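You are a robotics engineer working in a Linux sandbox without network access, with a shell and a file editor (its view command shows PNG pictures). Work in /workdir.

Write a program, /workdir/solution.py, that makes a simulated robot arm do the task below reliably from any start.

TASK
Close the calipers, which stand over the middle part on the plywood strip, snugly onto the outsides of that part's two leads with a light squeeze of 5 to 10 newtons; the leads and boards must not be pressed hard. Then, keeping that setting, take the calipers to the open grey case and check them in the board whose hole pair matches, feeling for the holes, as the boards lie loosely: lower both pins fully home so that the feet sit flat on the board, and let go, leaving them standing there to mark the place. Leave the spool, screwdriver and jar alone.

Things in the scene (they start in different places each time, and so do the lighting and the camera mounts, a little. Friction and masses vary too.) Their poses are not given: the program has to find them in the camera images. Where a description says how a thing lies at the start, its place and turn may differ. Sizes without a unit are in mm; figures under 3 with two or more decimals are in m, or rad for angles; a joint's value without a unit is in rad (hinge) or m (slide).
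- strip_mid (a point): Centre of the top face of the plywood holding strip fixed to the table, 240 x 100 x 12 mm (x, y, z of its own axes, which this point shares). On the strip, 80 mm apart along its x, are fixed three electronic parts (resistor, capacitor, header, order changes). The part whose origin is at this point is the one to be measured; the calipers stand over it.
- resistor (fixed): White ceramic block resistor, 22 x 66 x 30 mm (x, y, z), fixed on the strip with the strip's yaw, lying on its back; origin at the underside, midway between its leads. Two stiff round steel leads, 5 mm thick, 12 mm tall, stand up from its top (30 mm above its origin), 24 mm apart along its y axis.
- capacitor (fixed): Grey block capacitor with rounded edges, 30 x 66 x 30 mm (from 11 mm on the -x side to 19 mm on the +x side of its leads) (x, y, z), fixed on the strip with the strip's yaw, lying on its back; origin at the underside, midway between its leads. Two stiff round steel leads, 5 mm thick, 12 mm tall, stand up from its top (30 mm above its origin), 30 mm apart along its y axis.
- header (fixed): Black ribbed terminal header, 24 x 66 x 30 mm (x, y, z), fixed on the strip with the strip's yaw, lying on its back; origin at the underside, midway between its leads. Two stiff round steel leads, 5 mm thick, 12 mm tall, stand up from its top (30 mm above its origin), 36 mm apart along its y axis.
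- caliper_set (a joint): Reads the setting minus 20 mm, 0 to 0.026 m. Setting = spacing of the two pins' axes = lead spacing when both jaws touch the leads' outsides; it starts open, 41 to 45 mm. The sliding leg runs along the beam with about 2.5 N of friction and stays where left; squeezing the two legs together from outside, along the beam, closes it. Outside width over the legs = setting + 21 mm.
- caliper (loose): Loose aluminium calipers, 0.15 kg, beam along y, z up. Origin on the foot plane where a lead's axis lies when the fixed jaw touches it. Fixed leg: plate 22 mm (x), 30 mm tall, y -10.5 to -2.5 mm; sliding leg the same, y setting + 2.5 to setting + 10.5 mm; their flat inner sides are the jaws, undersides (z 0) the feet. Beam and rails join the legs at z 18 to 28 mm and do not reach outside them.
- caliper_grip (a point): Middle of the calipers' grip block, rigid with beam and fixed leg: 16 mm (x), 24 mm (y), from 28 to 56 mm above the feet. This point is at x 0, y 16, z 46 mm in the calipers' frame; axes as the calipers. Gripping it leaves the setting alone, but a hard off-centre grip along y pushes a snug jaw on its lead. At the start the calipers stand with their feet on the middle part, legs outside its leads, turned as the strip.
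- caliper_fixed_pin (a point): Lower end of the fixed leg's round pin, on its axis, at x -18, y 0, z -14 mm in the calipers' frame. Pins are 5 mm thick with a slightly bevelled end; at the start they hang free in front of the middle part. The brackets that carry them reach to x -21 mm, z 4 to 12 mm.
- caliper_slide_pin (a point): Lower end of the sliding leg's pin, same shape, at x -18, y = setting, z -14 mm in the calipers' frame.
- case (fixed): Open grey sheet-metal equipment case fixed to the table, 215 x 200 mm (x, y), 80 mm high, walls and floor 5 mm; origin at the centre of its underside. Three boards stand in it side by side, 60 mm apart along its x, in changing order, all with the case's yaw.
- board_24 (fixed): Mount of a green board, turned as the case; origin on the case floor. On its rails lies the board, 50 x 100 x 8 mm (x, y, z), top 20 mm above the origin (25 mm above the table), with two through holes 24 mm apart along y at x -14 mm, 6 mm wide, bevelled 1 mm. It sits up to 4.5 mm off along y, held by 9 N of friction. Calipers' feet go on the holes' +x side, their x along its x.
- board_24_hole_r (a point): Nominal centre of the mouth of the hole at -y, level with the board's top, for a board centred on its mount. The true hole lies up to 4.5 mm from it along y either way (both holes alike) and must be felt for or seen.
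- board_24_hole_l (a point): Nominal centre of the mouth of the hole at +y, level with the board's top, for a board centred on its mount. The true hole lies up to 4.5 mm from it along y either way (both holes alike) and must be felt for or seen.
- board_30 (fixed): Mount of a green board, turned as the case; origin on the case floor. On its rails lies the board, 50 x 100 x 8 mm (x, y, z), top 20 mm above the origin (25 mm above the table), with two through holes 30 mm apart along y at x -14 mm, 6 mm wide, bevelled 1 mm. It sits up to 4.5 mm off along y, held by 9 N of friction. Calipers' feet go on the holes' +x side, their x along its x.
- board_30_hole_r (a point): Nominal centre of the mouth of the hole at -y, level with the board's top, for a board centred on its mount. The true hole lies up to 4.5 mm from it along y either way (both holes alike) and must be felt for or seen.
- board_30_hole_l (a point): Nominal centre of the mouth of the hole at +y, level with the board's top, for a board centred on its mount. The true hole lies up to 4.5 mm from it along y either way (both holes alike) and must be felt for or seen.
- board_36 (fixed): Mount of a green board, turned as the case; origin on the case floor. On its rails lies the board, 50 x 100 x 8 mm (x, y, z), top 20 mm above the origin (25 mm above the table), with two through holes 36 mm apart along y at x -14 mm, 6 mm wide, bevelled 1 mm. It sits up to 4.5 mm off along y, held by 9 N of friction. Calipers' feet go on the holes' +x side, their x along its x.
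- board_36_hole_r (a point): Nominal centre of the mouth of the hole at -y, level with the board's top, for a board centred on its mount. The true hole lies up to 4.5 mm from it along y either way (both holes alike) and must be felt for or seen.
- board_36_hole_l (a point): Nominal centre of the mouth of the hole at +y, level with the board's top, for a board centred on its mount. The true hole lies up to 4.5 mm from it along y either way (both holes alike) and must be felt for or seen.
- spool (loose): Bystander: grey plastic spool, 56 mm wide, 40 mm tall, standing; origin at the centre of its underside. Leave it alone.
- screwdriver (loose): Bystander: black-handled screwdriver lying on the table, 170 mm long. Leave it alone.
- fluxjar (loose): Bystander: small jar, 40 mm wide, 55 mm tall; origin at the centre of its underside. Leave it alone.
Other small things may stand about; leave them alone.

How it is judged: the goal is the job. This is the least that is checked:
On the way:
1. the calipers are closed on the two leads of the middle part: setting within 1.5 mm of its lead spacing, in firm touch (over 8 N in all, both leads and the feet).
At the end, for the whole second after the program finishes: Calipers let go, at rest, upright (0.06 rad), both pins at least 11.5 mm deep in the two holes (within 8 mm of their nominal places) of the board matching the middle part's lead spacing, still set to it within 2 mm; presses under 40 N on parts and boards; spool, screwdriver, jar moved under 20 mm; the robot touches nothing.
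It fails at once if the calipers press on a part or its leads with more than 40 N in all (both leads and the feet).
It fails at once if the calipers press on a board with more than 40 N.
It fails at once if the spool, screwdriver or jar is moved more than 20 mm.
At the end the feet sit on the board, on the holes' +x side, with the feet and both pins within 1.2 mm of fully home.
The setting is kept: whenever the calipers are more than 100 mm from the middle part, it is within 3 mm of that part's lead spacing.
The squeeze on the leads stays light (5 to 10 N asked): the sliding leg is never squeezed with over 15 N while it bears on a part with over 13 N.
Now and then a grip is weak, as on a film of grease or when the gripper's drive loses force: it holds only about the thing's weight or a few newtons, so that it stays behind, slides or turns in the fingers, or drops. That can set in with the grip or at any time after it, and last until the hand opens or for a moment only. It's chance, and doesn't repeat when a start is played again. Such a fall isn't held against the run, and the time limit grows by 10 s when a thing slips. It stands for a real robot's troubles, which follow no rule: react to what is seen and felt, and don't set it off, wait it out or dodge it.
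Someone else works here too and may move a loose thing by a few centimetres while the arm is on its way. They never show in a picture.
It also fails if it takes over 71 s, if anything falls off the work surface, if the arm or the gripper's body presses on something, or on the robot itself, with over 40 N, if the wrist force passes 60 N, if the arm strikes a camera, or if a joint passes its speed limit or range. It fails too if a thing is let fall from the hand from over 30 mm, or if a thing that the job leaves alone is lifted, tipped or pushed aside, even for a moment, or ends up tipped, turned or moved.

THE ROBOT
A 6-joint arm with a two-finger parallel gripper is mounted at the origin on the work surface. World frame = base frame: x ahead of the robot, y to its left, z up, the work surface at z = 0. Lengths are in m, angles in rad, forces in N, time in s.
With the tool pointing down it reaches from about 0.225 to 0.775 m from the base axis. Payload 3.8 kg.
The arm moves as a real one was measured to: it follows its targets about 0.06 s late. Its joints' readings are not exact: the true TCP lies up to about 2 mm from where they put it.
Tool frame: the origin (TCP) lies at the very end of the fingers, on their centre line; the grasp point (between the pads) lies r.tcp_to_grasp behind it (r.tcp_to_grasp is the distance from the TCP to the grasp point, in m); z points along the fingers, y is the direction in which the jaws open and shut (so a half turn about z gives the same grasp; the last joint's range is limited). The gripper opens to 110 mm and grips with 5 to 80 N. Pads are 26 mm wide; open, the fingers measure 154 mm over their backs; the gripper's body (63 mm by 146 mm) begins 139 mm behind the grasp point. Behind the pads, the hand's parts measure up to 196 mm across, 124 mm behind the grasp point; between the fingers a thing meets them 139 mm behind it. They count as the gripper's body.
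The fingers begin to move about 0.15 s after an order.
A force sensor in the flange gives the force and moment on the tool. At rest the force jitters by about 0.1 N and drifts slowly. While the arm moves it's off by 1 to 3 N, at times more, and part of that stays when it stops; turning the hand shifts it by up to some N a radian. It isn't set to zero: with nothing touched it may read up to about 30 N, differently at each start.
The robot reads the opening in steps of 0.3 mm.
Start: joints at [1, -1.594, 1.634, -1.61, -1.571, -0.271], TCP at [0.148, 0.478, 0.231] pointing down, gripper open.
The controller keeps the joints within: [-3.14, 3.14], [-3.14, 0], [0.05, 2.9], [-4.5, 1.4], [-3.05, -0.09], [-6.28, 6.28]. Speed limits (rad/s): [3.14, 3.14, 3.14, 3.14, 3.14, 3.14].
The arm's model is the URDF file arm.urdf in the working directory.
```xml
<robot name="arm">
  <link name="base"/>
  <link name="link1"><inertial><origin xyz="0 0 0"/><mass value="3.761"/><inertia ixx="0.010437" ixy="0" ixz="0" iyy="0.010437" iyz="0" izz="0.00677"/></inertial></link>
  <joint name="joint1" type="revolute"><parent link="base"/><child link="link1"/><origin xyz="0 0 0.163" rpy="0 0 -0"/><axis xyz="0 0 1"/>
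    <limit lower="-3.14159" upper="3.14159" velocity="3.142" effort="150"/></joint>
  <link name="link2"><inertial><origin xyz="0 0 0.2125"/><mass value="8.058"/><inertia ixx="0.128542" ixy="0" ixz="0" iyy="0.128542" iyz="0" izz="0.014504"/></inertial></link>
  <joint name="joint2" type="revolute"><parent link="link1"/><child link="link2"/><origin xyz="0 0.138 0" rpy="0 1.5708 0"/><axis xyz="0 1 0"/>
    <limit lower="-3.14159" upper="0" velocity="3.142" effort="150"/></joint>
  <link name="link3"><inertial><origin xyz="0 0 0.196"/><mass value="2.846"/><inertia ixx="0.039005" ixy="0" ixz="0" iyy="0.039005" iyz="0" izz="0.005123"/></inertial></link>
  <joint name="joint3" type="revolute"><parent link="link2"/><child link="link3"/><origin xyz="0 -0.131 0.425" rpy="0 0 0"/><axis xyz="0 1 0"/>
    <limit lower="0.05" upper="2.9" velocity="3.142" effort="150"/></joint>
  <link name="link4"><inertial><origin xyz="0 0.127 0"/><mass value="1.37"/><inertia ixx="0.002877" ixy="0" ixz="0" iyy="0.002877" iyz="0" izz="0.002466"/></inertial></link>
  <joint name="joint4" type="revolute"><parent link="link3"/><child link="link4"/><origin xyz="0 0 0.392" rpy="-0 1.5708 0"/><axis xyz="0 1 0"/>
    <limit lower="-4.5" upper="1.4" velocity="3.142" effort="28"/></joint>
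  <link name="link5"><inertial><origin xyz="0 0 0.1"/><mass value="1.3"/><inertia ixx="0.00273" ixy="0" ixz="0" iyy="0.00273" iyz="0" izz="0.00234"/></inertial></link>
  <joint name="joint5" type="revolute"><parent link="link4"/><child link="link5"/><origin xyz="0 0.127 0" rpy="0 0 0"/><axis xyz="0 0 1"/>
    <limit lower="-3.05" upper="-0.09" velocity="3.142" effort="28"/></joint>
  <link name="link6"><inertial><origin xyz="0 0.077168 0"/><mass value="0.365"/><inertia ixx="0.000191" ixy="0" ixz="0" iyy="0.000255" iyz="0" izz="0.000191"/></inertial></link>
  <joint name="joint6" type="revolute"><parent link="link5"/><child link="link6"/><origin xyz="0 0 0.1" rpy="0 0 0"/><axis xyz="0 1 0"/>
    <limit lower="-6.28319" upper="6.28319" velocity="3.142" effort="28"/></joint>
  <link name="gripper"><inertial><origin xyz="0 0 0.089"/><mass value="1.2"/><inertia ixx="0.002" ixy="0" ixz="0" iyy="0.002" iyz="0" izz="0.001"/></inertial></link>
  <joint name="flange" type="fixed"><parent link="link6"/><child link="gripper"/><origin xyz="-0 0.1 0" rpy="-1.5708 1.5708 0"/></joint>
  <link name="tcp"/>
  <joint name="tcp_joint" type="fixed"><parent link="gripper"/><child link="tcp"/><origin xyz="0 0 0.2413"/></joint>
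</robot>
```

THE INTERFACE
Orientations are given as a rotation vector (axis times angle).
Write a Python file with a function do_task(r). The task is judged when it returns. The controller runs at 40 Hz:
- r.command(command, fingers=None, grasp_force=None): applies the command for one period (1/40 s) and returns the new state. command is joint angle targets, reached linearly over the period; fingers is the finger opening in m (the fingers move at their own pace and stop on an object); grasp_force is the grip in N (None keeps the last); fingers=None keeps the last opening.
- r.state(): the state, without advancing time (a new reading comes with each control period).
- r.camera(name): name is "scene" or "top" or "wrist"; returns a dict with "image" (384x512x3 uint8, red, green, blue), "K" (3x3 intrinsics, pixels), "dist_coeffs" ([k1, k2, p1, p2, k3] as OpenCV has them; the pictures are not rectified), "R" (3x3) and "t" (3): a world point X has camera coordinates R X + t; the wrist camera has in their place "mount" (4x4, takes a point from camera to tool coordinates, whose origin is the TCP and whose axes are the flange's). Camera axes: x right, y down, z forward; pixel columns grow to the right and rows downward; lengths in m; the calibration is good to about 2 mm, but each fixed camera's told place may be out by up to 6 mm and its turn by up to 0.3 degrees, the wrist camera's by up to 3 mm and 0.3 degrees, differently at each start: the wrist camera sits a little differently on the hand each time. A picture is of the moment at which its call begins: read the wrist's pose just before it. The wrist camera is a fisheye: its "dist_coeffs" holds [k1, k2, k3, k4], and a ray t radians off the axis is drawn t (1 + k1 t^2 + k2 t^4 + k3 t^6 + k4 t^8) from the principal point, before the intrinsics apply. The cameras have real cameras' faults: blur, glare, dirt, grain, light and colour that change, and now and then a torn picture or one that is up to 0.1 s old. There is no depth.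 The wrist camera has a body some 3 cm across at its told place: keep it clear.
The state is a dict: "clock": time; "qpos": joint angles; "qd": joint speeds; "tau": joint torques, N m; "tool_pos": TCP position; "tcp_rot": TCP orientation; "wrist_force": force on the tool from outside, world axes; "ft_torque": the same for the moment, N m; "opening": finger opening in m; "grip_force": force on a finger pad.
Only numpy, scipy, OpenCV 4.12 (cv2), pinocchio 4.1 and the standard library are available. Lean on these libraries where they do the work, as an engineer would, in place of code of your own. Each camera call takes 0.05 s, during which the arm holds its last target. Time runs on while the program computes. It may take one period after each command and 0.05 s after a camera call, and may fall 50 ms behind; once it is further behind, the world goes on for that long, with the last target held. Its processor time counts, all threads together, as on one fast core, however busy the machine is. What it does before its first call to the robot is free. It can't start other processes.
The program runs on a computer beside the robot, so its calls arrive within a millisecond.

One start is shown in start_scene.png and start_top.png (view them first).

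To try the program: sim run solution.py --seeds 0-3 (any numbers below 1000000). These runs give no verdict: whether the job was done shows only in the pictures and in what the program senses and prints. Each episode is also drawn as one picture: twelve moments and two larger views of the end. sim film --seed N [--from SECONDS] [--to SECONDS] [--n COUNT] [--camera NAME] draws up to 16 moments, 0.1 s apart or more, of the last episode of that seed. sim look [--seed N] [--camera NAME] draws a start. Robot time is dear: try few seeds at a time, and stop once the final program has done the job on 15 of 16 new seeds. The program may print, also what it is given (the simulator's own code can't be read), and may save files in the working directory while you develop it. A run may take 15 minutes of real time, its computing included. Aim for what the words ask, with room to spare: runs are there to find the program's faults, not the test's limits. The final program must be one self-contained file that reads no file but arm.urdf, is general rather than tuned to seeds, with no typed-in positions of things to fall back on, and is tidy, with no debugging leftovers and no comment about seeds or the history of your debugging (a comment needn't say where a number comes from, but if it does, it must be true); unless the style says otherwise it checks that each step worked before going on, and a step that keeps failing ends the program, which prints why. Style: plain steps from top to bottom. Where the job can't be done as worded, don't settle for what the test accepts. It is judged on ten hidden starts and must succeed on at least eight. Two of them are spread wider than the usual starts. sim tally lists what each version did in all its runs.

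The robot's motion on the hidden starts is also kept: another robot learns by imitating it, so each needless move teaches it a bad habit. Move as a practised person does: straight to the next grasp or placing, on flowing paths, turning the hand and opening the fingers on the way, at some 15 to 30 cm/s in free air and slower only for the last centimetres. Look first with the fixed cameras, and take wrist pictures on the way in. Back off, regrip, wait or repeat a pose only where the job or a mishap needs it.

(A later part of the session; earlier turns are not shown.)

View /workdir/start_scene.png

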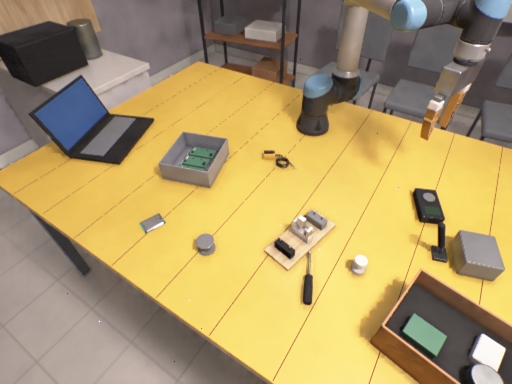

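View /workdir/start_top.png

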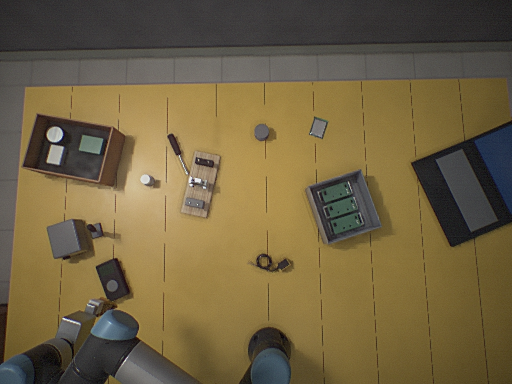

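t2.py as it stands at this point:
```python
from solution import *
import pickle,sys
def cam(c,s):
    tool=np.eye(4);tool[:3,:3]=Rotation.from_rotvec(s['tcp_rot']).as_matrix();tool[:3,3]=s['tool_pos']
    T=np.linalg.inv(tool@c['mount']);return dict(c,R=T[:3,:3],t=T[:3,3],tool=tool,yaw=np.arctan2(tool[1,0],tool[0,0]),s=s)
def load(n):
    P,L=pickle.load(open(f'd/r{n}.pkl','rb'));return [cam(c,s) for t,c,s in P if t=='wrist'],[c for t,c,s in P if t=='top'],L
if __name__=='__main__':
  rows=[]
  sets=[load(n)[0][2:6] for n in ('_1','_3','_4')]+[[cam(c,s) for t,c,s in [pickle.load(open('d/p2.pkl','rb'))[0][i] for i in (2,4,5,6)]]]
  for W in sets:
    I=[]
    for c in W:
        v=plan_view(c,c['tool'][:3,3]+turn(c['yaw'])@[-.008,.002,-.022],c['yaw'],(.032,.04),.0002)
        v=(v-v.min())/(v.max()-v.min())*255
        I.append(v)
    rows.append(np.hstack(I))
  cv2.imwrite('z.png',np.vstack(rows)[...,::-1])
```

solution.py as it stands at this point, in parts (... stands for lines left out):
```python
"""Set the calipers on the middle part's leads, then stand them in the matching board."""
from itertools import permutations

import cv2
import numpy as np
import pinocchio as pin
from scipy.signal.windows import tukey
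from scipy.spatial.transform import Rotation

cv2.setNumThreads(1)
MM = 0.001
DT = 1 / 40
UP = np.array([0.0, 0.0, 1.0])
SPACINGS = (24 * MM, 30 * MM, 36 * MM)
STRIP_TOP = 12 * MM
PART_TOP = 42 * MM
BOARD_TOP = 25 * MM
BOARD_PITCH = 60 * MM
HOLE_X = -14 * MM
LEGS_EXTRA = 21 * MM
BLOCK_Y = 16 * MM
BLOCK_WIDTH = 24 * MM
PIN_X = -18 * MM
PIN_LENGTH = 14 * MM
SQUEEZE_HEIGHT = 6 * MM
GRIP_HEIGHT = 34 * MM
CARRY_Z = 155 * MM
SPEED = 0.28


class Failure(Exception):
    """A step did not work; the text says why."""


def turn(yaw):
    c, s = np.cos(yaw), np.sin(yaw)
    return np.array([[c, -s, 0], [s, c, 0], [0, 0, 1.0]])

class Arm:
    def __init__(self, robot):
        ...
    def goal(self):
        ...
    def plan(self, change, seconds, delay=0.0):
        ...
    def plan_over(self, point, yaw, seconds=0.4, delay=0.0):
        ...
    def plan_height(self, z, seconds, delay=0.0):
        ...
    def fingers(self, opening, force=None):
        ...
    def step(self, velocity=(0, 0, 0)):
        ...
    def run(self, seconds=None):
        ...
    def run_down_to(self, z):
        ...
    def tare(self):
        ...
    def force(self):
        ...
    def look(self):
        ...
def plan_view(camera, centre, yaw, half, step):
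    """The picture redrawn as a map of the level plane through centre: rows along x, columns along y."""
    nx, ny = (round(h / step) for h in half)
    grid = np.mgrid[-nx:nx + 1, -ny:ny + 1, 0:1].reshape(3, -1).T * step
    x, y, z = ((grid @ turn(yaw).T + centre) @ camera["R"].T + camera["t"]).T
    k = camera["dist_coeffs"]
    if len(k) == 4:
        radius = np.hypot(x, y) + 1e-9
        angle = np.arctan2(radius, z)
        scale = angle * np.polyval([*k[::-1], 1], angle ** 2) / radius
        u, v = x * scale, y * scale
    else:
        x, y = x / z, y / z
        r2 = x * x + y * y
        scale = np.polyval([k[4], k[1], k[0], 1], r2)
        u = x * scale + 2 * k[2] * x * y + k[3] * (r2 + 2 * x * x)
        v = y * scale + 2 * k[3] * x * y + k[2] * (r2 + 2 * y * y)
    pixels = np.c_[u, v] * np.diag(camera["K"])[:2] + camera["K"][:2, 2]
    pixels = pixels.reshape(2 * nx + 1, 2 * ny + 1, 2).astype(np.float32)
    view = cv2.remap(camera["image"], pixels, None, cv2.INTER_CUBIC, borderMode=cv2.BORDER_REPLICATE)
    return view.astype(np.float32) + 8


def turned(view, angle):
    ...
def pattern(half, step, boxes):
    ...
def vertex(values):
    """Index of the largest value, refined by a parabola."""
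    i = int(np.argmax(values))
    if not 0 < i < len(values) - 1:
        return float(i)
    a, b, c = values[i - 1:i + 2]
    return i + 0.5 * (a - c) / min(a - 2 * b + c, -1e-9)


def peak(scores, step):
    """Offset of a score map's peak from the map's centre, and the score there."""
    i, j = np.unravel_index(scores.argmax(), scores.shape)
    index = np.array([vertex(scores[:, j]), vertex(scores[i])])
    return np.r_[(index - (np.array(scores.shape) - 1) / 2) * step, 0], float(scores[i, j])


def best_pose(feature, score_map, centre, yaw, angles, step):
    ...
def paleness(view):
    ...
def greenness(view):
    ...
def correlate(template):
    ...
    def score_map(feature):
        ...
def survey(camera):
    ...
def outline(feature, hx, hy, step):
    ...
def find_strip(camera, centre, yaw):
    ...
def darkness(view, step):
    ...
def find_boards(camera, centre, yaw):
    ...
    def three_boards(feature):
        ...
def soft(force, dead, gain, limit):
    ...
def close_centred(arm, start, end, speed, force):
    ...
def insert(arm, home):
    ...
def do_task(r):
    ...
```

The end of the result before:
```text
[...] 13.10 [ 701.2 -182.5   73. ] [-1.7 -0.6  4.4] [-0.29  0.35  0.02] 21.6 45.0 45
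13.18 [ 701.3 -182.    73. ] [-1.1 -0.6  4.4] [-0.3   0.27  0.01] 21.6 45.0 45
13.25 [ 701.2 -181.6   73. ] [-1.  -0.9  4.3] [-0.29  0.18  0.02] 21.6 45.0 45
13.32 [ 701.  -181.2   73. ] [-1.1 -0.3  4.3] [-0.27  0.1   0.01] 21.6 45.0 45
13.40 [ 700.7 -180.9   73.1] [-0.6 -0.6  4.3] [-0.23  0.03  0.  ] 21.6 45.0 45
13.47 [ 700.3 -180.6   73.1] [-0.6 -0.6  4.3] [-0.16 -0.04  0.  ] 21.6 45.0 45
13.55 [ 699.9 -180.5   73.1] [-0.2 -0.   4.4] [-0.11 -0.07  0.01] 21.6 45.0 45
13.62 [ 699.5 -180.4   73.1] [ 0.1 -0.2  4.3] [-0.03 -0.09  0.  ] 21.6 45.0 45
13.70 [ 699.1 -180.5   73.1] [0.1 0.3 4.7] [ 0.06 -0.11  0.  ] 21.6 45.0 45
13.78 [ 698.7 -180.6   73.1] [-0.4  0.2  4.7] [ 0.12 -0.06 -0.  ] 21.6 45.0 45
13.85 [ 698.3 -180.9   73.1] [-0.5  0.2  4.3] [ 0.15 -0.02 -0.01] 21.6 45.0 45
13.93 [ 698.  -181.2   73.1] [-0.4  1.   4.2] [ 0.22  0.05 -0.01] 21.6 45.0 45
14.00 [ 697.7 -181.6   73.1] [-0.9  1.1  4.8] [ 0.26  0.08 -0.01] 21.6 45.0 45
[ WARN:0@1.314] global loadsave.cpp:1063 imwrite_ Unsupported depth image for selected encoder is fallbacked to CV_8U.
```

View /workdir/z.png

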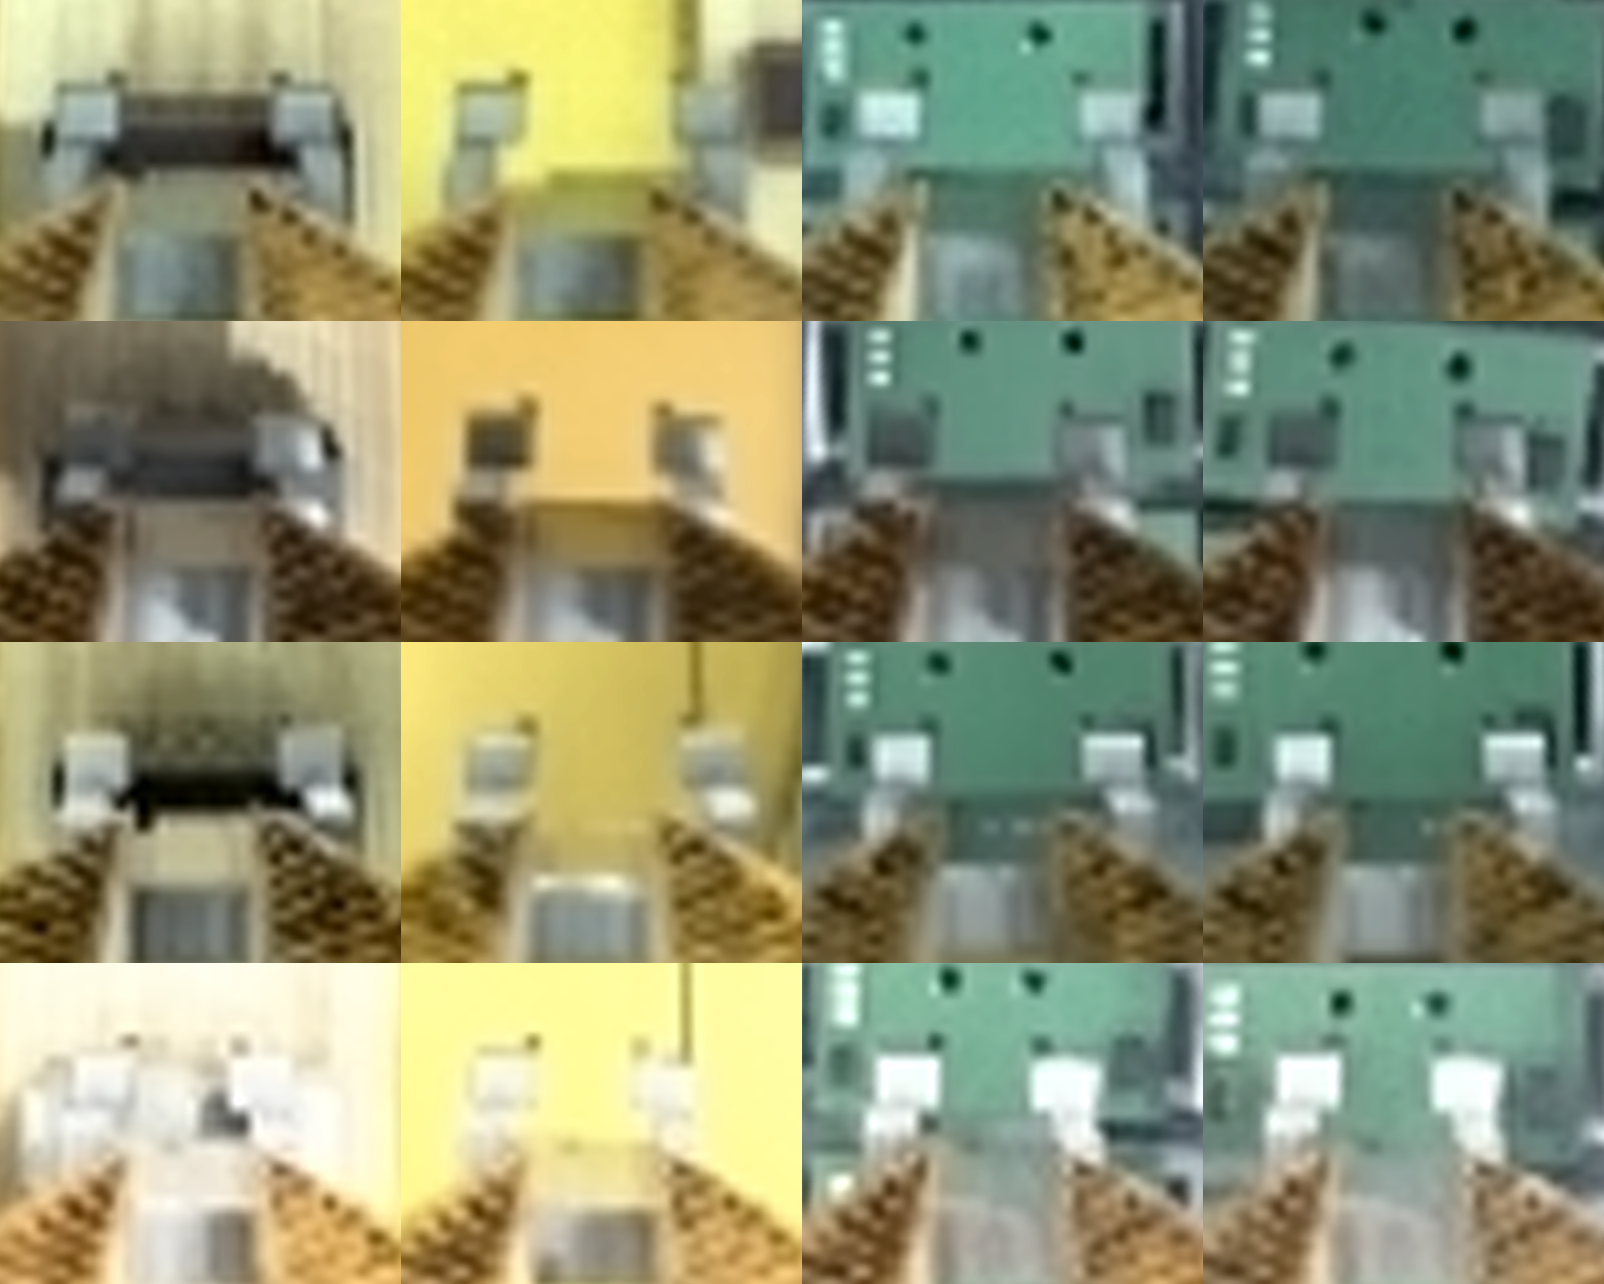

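```bash
cd /workdir; cat > t3.py <<'E'
from t2 import *
import glob,time
np.set_printoptions(precision=2,suppress=True,linewidth=200)
def square_up(camera,centre,yaw,half):
    step=1.5*MM
    view=plan_view(camera,centre,yaw,half,step)
    view=cv2.GaussianBlur(view,(0,0),1)
    angles=np.radians(np.arange(-6,6.1,1.))
    sh=[]
    for a in angles:
        v=turned(view,a)[8:-8,8:-8]
        sh.append(sum((np.diff(v.mean(axis=k),axis=0)**2).sum() for k in (0,1)))
    return yaw+np.interp(vertex(sh),range(len(angles)),angles)
for n in ('_1','_2','_3','_4'):
    W,T,L=load(n)
    top=dict(T[0],image=np.median([s['image'] for s in T],axis=0).astype(np.uint8))
    _,(case,cy,s2)=survey(top);case,cy,s4,pairs=find_boards(top,case,cy)
    t=time.process_time()
    print(n,np.degrees(cy).round(2),np.degrees([square_up(c,case,cy,(.13,.125)) for c in T+[top]]),np.degrees([square_up(c,case,cy,(.12,.12)) for c in W[4:]]),time.process_time()-t)
    for c in W[4:6]:
        pass
E
python3 t3.py
cat > t4.py <<'E'
from t2 import *
rows=[]
sets=[load(n)[0][4:6] for n in ('_1','_3','_4')]+[[cam(c,s) for t,c,s in [pickle.load(open('d/p2.pkl','rb'))[0][i] for i in (5,6)]]]
for W in sets:
    I=[]
    for c in W:
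        v=plan_view(c,c['tool'][:3,3]+turn(c['yaw'])@[-.018,.002,-.048],c['yaw'],(.025,.04),.0002)
        for f in (v[...,1]-v[...,0],v[...,1]):
            I.append(((f-f.min())/(f.max()-f.min())*255).astype(np.uint8))
    rows.append(np.hstack(I))
cv2.imwrite('z.png',np.vstack(rows))
E
python3 t4.py
```

View /workdir/z.png

```text
_1 22.72 [22.77 22.79 22.78 22.78] [22.87 22.96 22.91 22.99] 0.08701937400000004
_2 25.77 [25.46 25.49 25.41 25.45] [25.6  25.6  25.67 25.8 ] 0.08739962499999998
_3 14.44 [14.47 14.47 14.46 14.47] [14.54 14.46] 0.0678108820000003
_4 26.38 [26.44 26.43 26.44 26.44] [26.74 26.74] 0.0682489799999999
```

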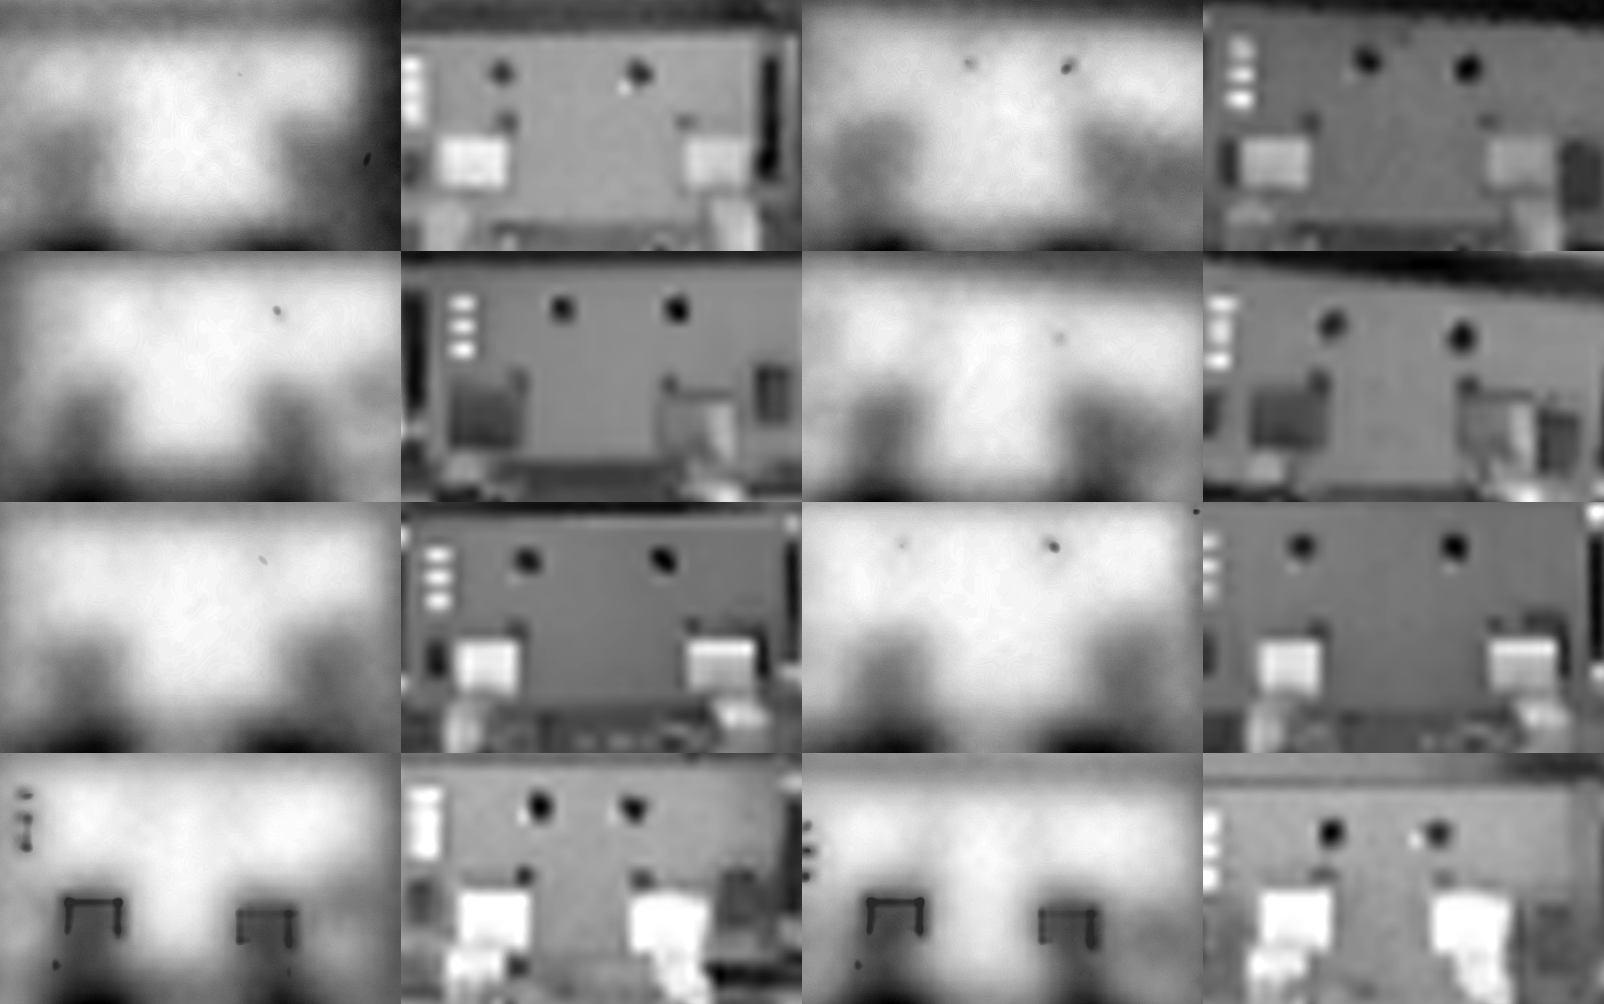

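```bash
cd /workdir; cp solution.py v1.py; cat > solution.py <<'E'
"""Set the calipers on the middle part's leads, then stand them in the matching board.

The hand points down throughout, its jaws along the calipers' beam and its camera on the pins' side.
"""
from itertools import permutations

import cv2
import numpy as np
import pinocchio as pin
from scipy.signal.windows import tukey
from scipy.spatial.transform import Rotation

cv2.setNumThreads(1)

MM = 0.001
DT = 1 / 40

# The things, as the task describes them.
SPACINGS = (24 * MM, 30 * MM, 36 * MM)
STRIP_TOP = 12 * MM
PART_TOP = 42 * MM
BOARD_TOP = 25 * MM
BOARD_PITCH = 60 * MM
HOLE_X = -14 * MM
LEGS_EXTRA = 21 * MM      # width over the legs, less the setting
BLOCK_Y = 16 * MM
BLOCK_WIDTH = 24 * MM
BLOCK_TOP = 56 * MM
BRACKET_TOP = 12 * MM
PIN_X = -18 * MM
PIN_LENGTH = 14 * MM

# How they are handled.
SQUEEZE_HEIGHT = 6 * MM   # fingertips above the feet, on the legs
GRIP_HEIGHT = 34 * MM     # fingertips above the feet, on the grip block
HOME_Z = BOARD_TOP + GRIP_HEIGHT
TOUCH_Z = HOME_Z + PIN_LENGTH
CARRY_Z = 155 * MM
MAX_SLIDE = 20 * MM       # the calipers leave the fingers if they slide further
SPEED = 0.28
SQUEEZE_FORCE = 8.5
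GRIP_FORCE = 45
FEEL_FORCE = 4
SEAT_FORCE = 8
TRIES = 3


class Failure(Exception):
    """A step did not work; the text says why."""


def turn(yaw):
    c, s = np.cos(yaw), np.sin(yaw)
    return np.array([[c, -s, 0], [s, c, 0], [0, 0, 1.0]])


# ---------------------------------------------------------------- the arm

class Arm:
    """Moves the TCP in (x, y, z, yaw). Planned strokes may overlap in time, which rounds the corners."""

    def __init__(self, robot):
        self.model = pin.buildModelFromUrdf("arm.urdf")
        self.data = self.model.createData()
        self.tcp = self.model.getFrameId("tcp")
        self.robot = robot
        self.state = robot.state()
        self.q = np.array(self.state["qpos"])
        x_axis = Rotation.from_rotvec(self.state["tcp_rot"]).apply([1, 0, 0])
        self.pose = np.r_[self.state["tool_pos"], np.arctan2(x_axis[1], x_axis[0])]
        self.queue = np.zeros((0, 4))
        self.forces = [self.state["wrist_force"]]
        self.zero = self.forces[0]
        self.hand = {}
        self.held = None        # the opening with the calipers firmly gripped
        self.slipped = False

    @property
    def goal(self):
        return self.pose + self.queue.sum(axis=0)

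    @property
    def force(self):
        return self.forces[-1] - self.zero

    @property
    def empty(self):
        return self.state["opening"] < BLOCK_WIDTH / 2

    def tare(self):
        self.zero = np.mean(self.forces[-4:], axis=0)

    def fingers(self, opening, force=None):
        self.hand = {"fingers": opening, "grasp_force": force}
        self.held = None

    def plan(self, change, seconds, delay=0.0):
        first, count = round(delay / DT), round(seconds / DT)
        speed = tukey(count + 2, 0.7)[1:-1]
        self.queue = np.pad(self.queue, ((0, max(0, first + count - len(self.queue))), (0, 0)))
        self.queue[first:first + count] += np.outer(speed / speed.sum(), change)

    def plan_over(self, point, yaw, seconds=0.4, delay=0.0):
        """Plan a level stroke to above point; returns the time until it ends."""
        change = np.r_[point[:2], 0, yaw] - self.goal * [1, 1, 0, 1]
        seconds = max(seconds, 1.55 * np.linalg.norm(change[:2]) / SPEED, abs(change[3]))
        self.plan(change, seconds, delay)
        return delay + seconds

    def plan_height(self, z, seconds, delay=0.0):
        self.plan([0, 0, z - self.goal[2], 0], seconds, delay)

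    def brake(self, seconds):
        count = min(round(seconds / DT), len(self.queue))
        self.queue = self.queue[:count] * np.linspace(1, 0, count + 2)[1:-1, None]
        self.run()

    def step(self, velocity=(0, 0, 0)):
        """One control period: the planned motion plus velocity."""
        self.pose = self.pose + self.queue[:1].sum(axis=0) + np.r_[velocity, 0] * DT
        self.queue = self.queue[1:]
        rotation = turn(self.pose[3]) @ np.diag([1.0, -1.0, -1.0])
        for _ in range(3):
            jacobian = pin.computeFrameJacobian(self.model, self.data, self.q, self.tcp, pin.LOCAL_WORLD_ALIGNED)
            pin.framesForwardKinematics(self.model, self.data, self.q)
            now = self.data.oMf[self.tcp]
            error = np.r_[self.pose[:3] - now.translation, pin.log3(rotation @ now.rotation.T)]
            self.q = self.q + np.linalg.solve(jacobian, error)
        self.state = self.robot.command(self.q, **self.hand)
        self.forces = self.forces[-7:] + [self.state["wrist_force"]]
        if np.linalg.norm(self.forces[-1] - self.forces[0]) > 22:
            raise Failure("the hand bumped into something")
        if self.held and (abs(self.state["opening"] - self.held) > 0.5 * MM
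                          or self.state["grip_force"] < 0.7 * GRIP_FORCE):
            self.slipped = True

    def run(self, seconds=None, until=lambda: False):
        """Go on for a time, or to the end of the plan, unless until() comes true."""
        for _ in range(len(self.queue) if seconds is None else round(seconds / DT)):
            if until():
                break
            self.step()

    def look(self):
        """A wrist picture, with the camera's pose in the world and the TCP's place."""
        state = self.robot.state()
        camera = self.robot.camera("wrist")
        tool = np.eye(4)
        tool[:3, :3] = Rotation.from_rotvec(state["tcp_rot"]).as_matrix()
        tool[:3, 3] = state["tool_pos"]
        to_camera = np.linalg.inv(tool @ camera["mount"])
        return dict(camera, R=to_camera[:3, :3], t=to_camera[:3, 3], tcp=tool[:3, 3])


# ---------------------------------------------------------------- seeing

def plan_view(camera, centre, yaw, half, step):
    """The picture redrawn as a map of the level plane through centre: rows along x, columns along y."""
    nx, ny = (round(h / step) for h in half)
    grid = np.mgrid[-nx:nx + 1, -ny:ny + 1, 0:1].reshape(3, -1).T * step
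    x, y, z = ((grid @ turn(yaw).T + centre) @ camera["R"].T + camera["t"]).T
    k = camera["dist_coeffs"]
    if len(k) == 4:
        radius = np.hypot(x, y) + 1e-9
        angle = np.arctan2(radius, z)
        scale = angle * np.polyval([*k[::-1], 1], angle ** 2) / radius
        u, v = x * scale, y * scale
    else:
        x, y = x / z, y / z
        r2 = x * x + y * y
        scale = np.polyval([k[4], k[1], k[0], 1], r2)
        u = x * scale + 2 * k[2] * x * y + k[3] * (r2 + 2 * x * x)
        v = y * scale + 2 * k[3] * x * y + k[2] * (r2 + 2 * y * y)
    pixels = np.c_[u, v] * np.diag(camera["K"])[:2] + camera["K"][:2, 2]
    pixels = pixels.reshape(2 * nx + 1, 2 * ny + 1, 2).astype(np.float32)
    view = cv2.remap(camera["image"], pixels, None, cv2.INTER_CUBIC, borderMode=cv2.BORDER_REPLICATE)
    return view.astype(np.float32) + 8    # the offset keeps colour ratios quiet in the dark


def turned(view, angle):
    """The plan view with its axes turned by angle about its centre."""
    rows, cols = view.shape[:2]
    matrix = cv2.getRotationMatrix2D(((cols - 1) / 2, (rows - 1) / 2), np.degrees(angle), 1)
    return cv2.warpAffine(view, matrix, (cols, rows), flags=cv2.INTER_LINEAR | cv2.WARP_INVERSE_MAP,
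                          borderMode=cv2.BORDER_REPLICATE)


def blur(view, sigma, step):
    return cv2.GaussianBlur(view, (0, 0), sigma / step, borderType=cv2.BORDER_REPLICATE)


def grey(view):
    return cv2.cvtColor(view, cv2.COLOR_RGB2GRAY)


def paleness(view):
    return np.clip(view[..., 2] / np.maximum(view[..., 0], view[..., 1]), 0, 0.9)


def greenness(view):
    return np.clip(1 - np.maximum(view[..., 0], view[..., 2]) / view[..., 1], 0, 0.4)


def pattern(half, step, boxes):
    """A template made of boxes (x, y, half x, half y, value)."""
    nx, ny = (round(h / step) for h in half)
    x, y = np.mgrid[-nx:nx + 1, -ny:ny + 1] * step
    image = np.zeros(x.shape, np.float32)
    for cx, cy, hx, hy, value in boxes:
        image += (value * np.clip((hx - abs(x - cx)) / step + 0.5, 0, 1)
                  * np.clip((hy - abs(y - cy)) / step + 0.5, 0, 1))
    return image


def correlate(feature, template, noise):
    """Normalised correlation, in which areas that vary less than noise score little."""
    template = (template - template.mean()) / template.std()
    rows, cols = (n // 2 for n in template.shape)
    mean, square = (cv2.blur(f, template.shape[::-1])[rows:-rows, cols:-cols] for f in (feature, feature ** 2))
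    match = cv2.matchTemplate(feature, template, cv2.TM_CCORR) / template.size
    return match / np.sqrt(np.maximum(square - mean ** 2, 0) + noise ** 2)


def vertex(values):
    """Index of the largest value, refined by a parabola."""
    i = int(np.argmax(values))
    if not 0 < i < len(values) - 1:
        return float(i)
    a, b, c = values[i - 1:i + 2]
    return i + 0.5 * (a - c) / min(a - 2 * b + c, -1e-9)


def peak(scores, step):
    """Offset of a score map's peak from the map's centre, and the score there."""
    i, j = np.unravel_index(scores.argmax(), scores.shape)
    index = np.array([vertex(scores[:, j]), vertex(scores[i])])
    return np.r_[(index - (np.array(scores.shape) - 1) / 2) * step, 0], float(scores[i, j])


def square_up(camera, centre, yaw, half):
    """The yaw at which a boxy thing's straight edges run along the plan view's rows and columns."""
    step = 1.5 * MM
    view = blur(plan_view(camera, centre, yaw, half, step), step, step)
    angles = np.radians(np.arange(-8, 9))
    views = (turned(view, angle)[8:-8, 8:-8] for angle in angles)
    sharpness = [sum((np.diff(v.mean(axis=k), axis=0) ** 2).sum() for k in (0, 1)) for v in views]
    return yaw + np.interp(vertex(sharpness), range(len(angles)), angles)


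def search_table(camera, height, feature, half, boxes):
    """Place, yaw and score of a pattern anywhere within the arm's reach, its +x away from the robot."""
    step = 6 * MM
    centre = np.array([0.5, 0, height])
    view = feature(plan_view(camera, centre, 0, (0.66, 0.66), step))
    template = pattern(half, step, boxes)
    angles = np.radians(np.arange(-84, 85, 8))
    scores = [correlate(turned(view, angle), template, 0.03).max() for angle in angles]
    yaw = np.interp(vertex(scores), range(len(angles)), angles)
    offset, score = peak(correlate(turned(view, yaw), template, 0.03), step)
    place = centre + turn(yaw) @ offset
    return place, square_up(camera, place, yaw, np.add(half, 0.02)), score


def find_strip(camera, guess, yaw):
    """Centre of the strip from its pale outline, and the outline's contrast."""
    step = 2 * MM
    nx, ny = round(0.12 / step), round(0.05 / step)
    gx, gy = np.gradient(blur(paleness(plan_view(camera, guess, yaw, (0.144, 0.074), step)), step, step))
    gx, gy = cv2.blur(gx, (2 * ny - 3, 1)), cv2.blur(gy, (1, 2 * nx - 3))
    ends = (gx[:-2 * nx] - gx[2 * nx:])[:, ny:-ny]
    sides = (gy[:, :-2 * ny] - gy[:, 2 * ny:])[nx:-nx]
    offset, score = peak((ends + sides) / 4, step)
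    return guess + turn(yaw) @ offset, score


def find_holes(camera, guess, yaw, spacing, reach):
    """Midpoint of a pair of dark spots spacing apart, and the contrast of the fainter one."""
    step, ring = 0.5 * MM, 12
    half = round(spacing / 2 / step)
    view = grey(plan_view(camera, guess, yaw, np.add(reach, (ring * step, (ring + half) * step)), step))
    smooth = blur(view, 1.2 * MM, step)
    circle = cv2.circle(np.zeros((2 * ring + 1, 2 * ring + 1), np.uint8), (ring, ring), ring, 1)

    def pair(spots):
        spots = spots[ring:-ring, ring:-ring]
        return spots[:, :-2 * half], spots[:, 2 * half:]

    contrast = np.minimum(*pair(1 - smooth / cv2.erode(smooth, circle)))
    board = cv2.medianBlur(np.clip(view, 0, 255).astype(np.uint8), 2 * ring + 1).astype(np.float32)
    shade = np.add(*pair(blur(np.maximum(1 - view / board, 0), 1.5 * MM, step)))
    near = cv2.dilate((contrast == contrast.max()).astype(np.uint8), np.ones((9, 9)))
    offset, _ = peak(shade * near, step)
    return guess + turn(yaw) @ offset, float(contrast.max())


def find_pins(camera, guess, yaw, spacing):
    """Midpoint of the pins' tips against a green board, and how well the calipers' brackets match.

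    Colour finds the two grey brackets roughly. Brightness, which is sharper, then fits each bracket's
    corner, however light or dark it shines, with the dark tip in front of it.
    """
    step, reach = 0.5 * MM, (9 * MM, 6 * MM)
    eye = (-camera["t"] @ camera["R"] - guess) @ turn(yaw)
    scale = eye[2] / (eye[2] - PIN_LENGTH - BRACKET_TOP)

    def bracket(side, origin):
        centre = eye[:2] + scale * (np.array([2 * MM, side * (spacing / 2 + 4 * MM)]) - eye[:2]) - origin
        return (*centre, 5 * MM * scale, 6.5 * MM * scale, 1)

    half = (14 * MM, spacing / 2 + 12 * MM)
    view = plan_view(camera, guess, yaw, np.add(half, reach), step)
    template = blur(pattern(half, step, [bracket(side, 0) for side in (-1, 1)]), 3 * MM, step)
    rough, score = peak(correlate(view[..., 0] - view[..., 1], template, 3), step)

    explained, total = 0, 0
    for side in (-1, 1):
        origin, half = np.array([2 * MM, side * spacing / 2]), (7 * MM, 6 * MM)
        shapes = [bracket(side, origin), (-2.5 * MM, 0, 1.6 * MM, 2.2 * MM, 1)]
        shapes = [blur(pattern(half, step, [shape]), 0.9 * MM, step) for shape in shapes]
        basis = np.linalg.qr(np.column_stack([np.ones(shapes[0].size)] + [s.ravel() for s in shapes]))[0]
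        centre = guess + turn(yaw) @ (rough + np.r_[origin, 0])
        patch = grey(plan_view(camera, centre, yaw, np.add(half, 3 * MM), step))
        windows = np.lib.stride_tricks.sliding_window_view(patch, shapes[0].shape).reshape(13, 13, -1)
        explained = explained + ((windows @ basis[:, 1:]) ** 2).mean(axis=2) * 2 / len(basis) / (windows.var(axis=2) + 9)
    fine, _ = peak(explained, step)
    return guess + turn(yaw) @ (rough + fine), score
E
cat > t5.py <<'E'
from t2 import *
import glob,time
np.set_printoptions(precision=2,suppress=True,linewidth=200)
tops=[pickle.load(open(f,'rb'))['top'] for f in ['d/p0.pkl']+sorted(glob.glob('d/s_*'))]
for top in tops:
    t=time.process_time()
    strip,sy,s1=search_table(top,.02,paleness,(0.14, 0.07), [(0, 0, 0.12, 0.05, 1)] + [(x, 0, 0.013, 0.033, 0.7) for x in (-0.08, 0, 0.08)])
    strip,s2=find_strip(top,np.r_[strip[:2],STRIP_TOP],sy)
    case,cy,s3=search_table(top,BOARD_TOP,greenness,(0.11, 0.1),[(i * BOARD_PITCH, 0, 0.025, 0.05, 1) for i in (-1, 0, 1)])
    pairs={(k,s):find_holes(top,case+turn(cy)@[(k-1)*BOARD_PITCH+HOLE_X,0,0],cy,s,(4*MM,8*MM)) for k in range(3) for s in SPACINGS}
    sc=sorted([(sum(pairs[p][1] for p in enumerate(o)),o) for o in permutations(SPACINGS)])[::-1]
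    print(strip*1e3,np.degrees([sy,cy]),np.array([s1,s2,s3]),np.array(sc[0][1])*1e3,np.array([sc[0][0],sc[1][0]]),[((pairs[p][0]-case)@turn(cy)*1e3)[:2].round(1) for p in enumerate(sc[0][1])],round(time.process_time()-t,2))
rows=[]
sets=[(load(n)[0][4:6],s) for n,s in (('_1',.036),('_3',.03),('_4',.036),('_2',.024))]+[([cam(c,s) for t,c,s in [pickle.load(open('d/p2.pkl','rb'))[0][i] for i in (5,6)]],.024)]
for W,sp in sets:
    I=[]
    for c in W:
        y=c['yaw'];g=c['tool'][:3,3]+turn(y)@[-.018,sp/2-.016,-.048];t=time.process_time()
        p,s=find_pins(c,g,y,sp);t1=time.process_time()
        hs=[find_holes(c,np.r_[g[:2],BOARD_TOP],y,k,(.01,.01)) for k in SPACINGS]
        print((p-g)@turn(y)*1e3,round(s,2),[((h[0]-g)@turn(y)*1e3)[:2] for h in hs],np.array([h[1] for h in hs]),round(t1-t,3),round(time.process_time()-t1,3))
        v=plan_view(c,p,y,(.025,.04),.0002);v=((v-v.min())/(v.max()-v.min())*255).astype(np.uint8)
        for k in(-1,1):cv2.circle(v,(int(200+k*sp/2/.0002),125),12,(255,0,0))
        I.append(v)
    rows.append(np.vstack(I))
cv2.imwrite('z.png',np.hstack(rows)[...,::-1])
E
python3 t5.py
```

View /workdir/z.png

```text
[434.46 207.34  12.  ] [-19.74  10.51] [0.93 0.06 0.84] [30. 24. 36.] [1.22 0.43] [array([-73.5,   0.5]), array([-13.6,  -1.4]), array([46.7, -1.8])] 0.17
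[506.78 285.65  12.  ] [-17.24  26.68] [0.92 0.07 0.78] [30. 24. 36.] [1.09 0.45] [array([-73.3,   0.7]), array([-14.5,  -3.4]), array([45.5,  1.9])] 0.12
[539.34 196.13  12.  ] [ 2.92 14.27] [0.88 0.07 0.84] [30. 36. 24.] [1.14 0.45] [array([-73.1,  -0. ]), array([-12.8,   0.1]), array([47.3,  1.6])] 0.12
[527.81 190.14  12.  ] [-16.54  25.4 ] [0.9  0.06 0.77] [24. 30. 36.] [0.99 0.29] [array([-74.7,   1.9]), array([-16. ,  -1.7]), array([44.7, -0.2])] 0.11
[502.45 207.79  12.  ] [18.33 22.8 ] [0.92 0.06 0.74] [24. 36. 30.] [0.89 0.32] [array([-73.8,  -0.4]), array([-14. ,  -0.9]), array([46. ,  1.3])] 0.1
[583.62 282.73  12.  ] [-8.95 -2.83] [0.9  0.06 0.68] [30. 24. 36.] [1.23 0.42] [array([-73.1,  -1.1]), array([-13.2,   1. ]), array([46.6,  2.4])] 0.1
[527.17 280.94  12.  ] [-4.84 -8.3 ] [0.91 0.06 0.7 ] [30. 36. 24.] [1.16 0.47] [array([-74.1,   2.6]), array([-14.9,  -4.5]), array([44.9, -1.9])] 0.1
[-0.24 -0.85  0.  ] 0.82 [array([ 4.93, -3.26]), array([3.37, 3.23]), array([ 4.88, -9.52])] [ 0.   -0.02  0.47] 0.008 0.004
[-0.47 -0.67  0.  ] 0.81 [array([-3.92,  2.64]), array([9.1, 3.9]), array([-3.03, -3.77])] [ 0.48  0.   -0.01] 0.015 0.021
[2.16 1.54 0.  ] 0.9 [array([ 9.01, -3.7 ]), array([0.98, 6.22]), array([  4.76, -10.  ])] [-0.02  0.56 -0.02] 0.021 0.012
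[2.57 1.03 0.  ] 0.91 [array([10.  , -5.39]), array([-0.21,  0.72]), array([4.61, 8.13])] [-0.02  0.38 -0.1 ] 0.015 0.021
[-0.44  0.72  0.  ] 0.91 [array([1.72, 2.87]), array([ 0.68, -2.15]), array([ 0.97, -3.04])] [-0.01 -0.01  0.52] 0.024 0.012
[-0.48  0.7   0.  ] 0.88 [array([-10.  ,   8.95]), array([-2.83,  7.39]), array([-8.74, -6.64])] [-0.01 -0.01  0.57] 0.024 0.02
[11.54  1.8   0.  ] 0.6 [array([-1.07,  6.03]), array([-2.93, -5.5 ]), array([-0.96, -0.08])] [ 0.28 -0.02 -0.02] 0.014 0.021
[11.64  5.18  0.  ] 0.36 [array([-1.1 ,  3.14]), array([ 8.26, -6.35]), array([ 9.67, -9.4 ])] [ 0.21 -0.02 -0.02] 0.023 0.012
[0.24 2.74 0.  ] 0.96 [array([-1.58,  1.  ]), array([  7.38, -10.  ]), array([-1.29, -5.12])] [ 0.45 -0.01 -0.01] 0.024 0.013
[-0.13  2.75  0.  ] 0.95 [array([-1.9 ,  1.03]), array([8.09, 0.68]), array([7.94, 5.05])] [0.43 0.08 0.01] 0.023 0.013
```

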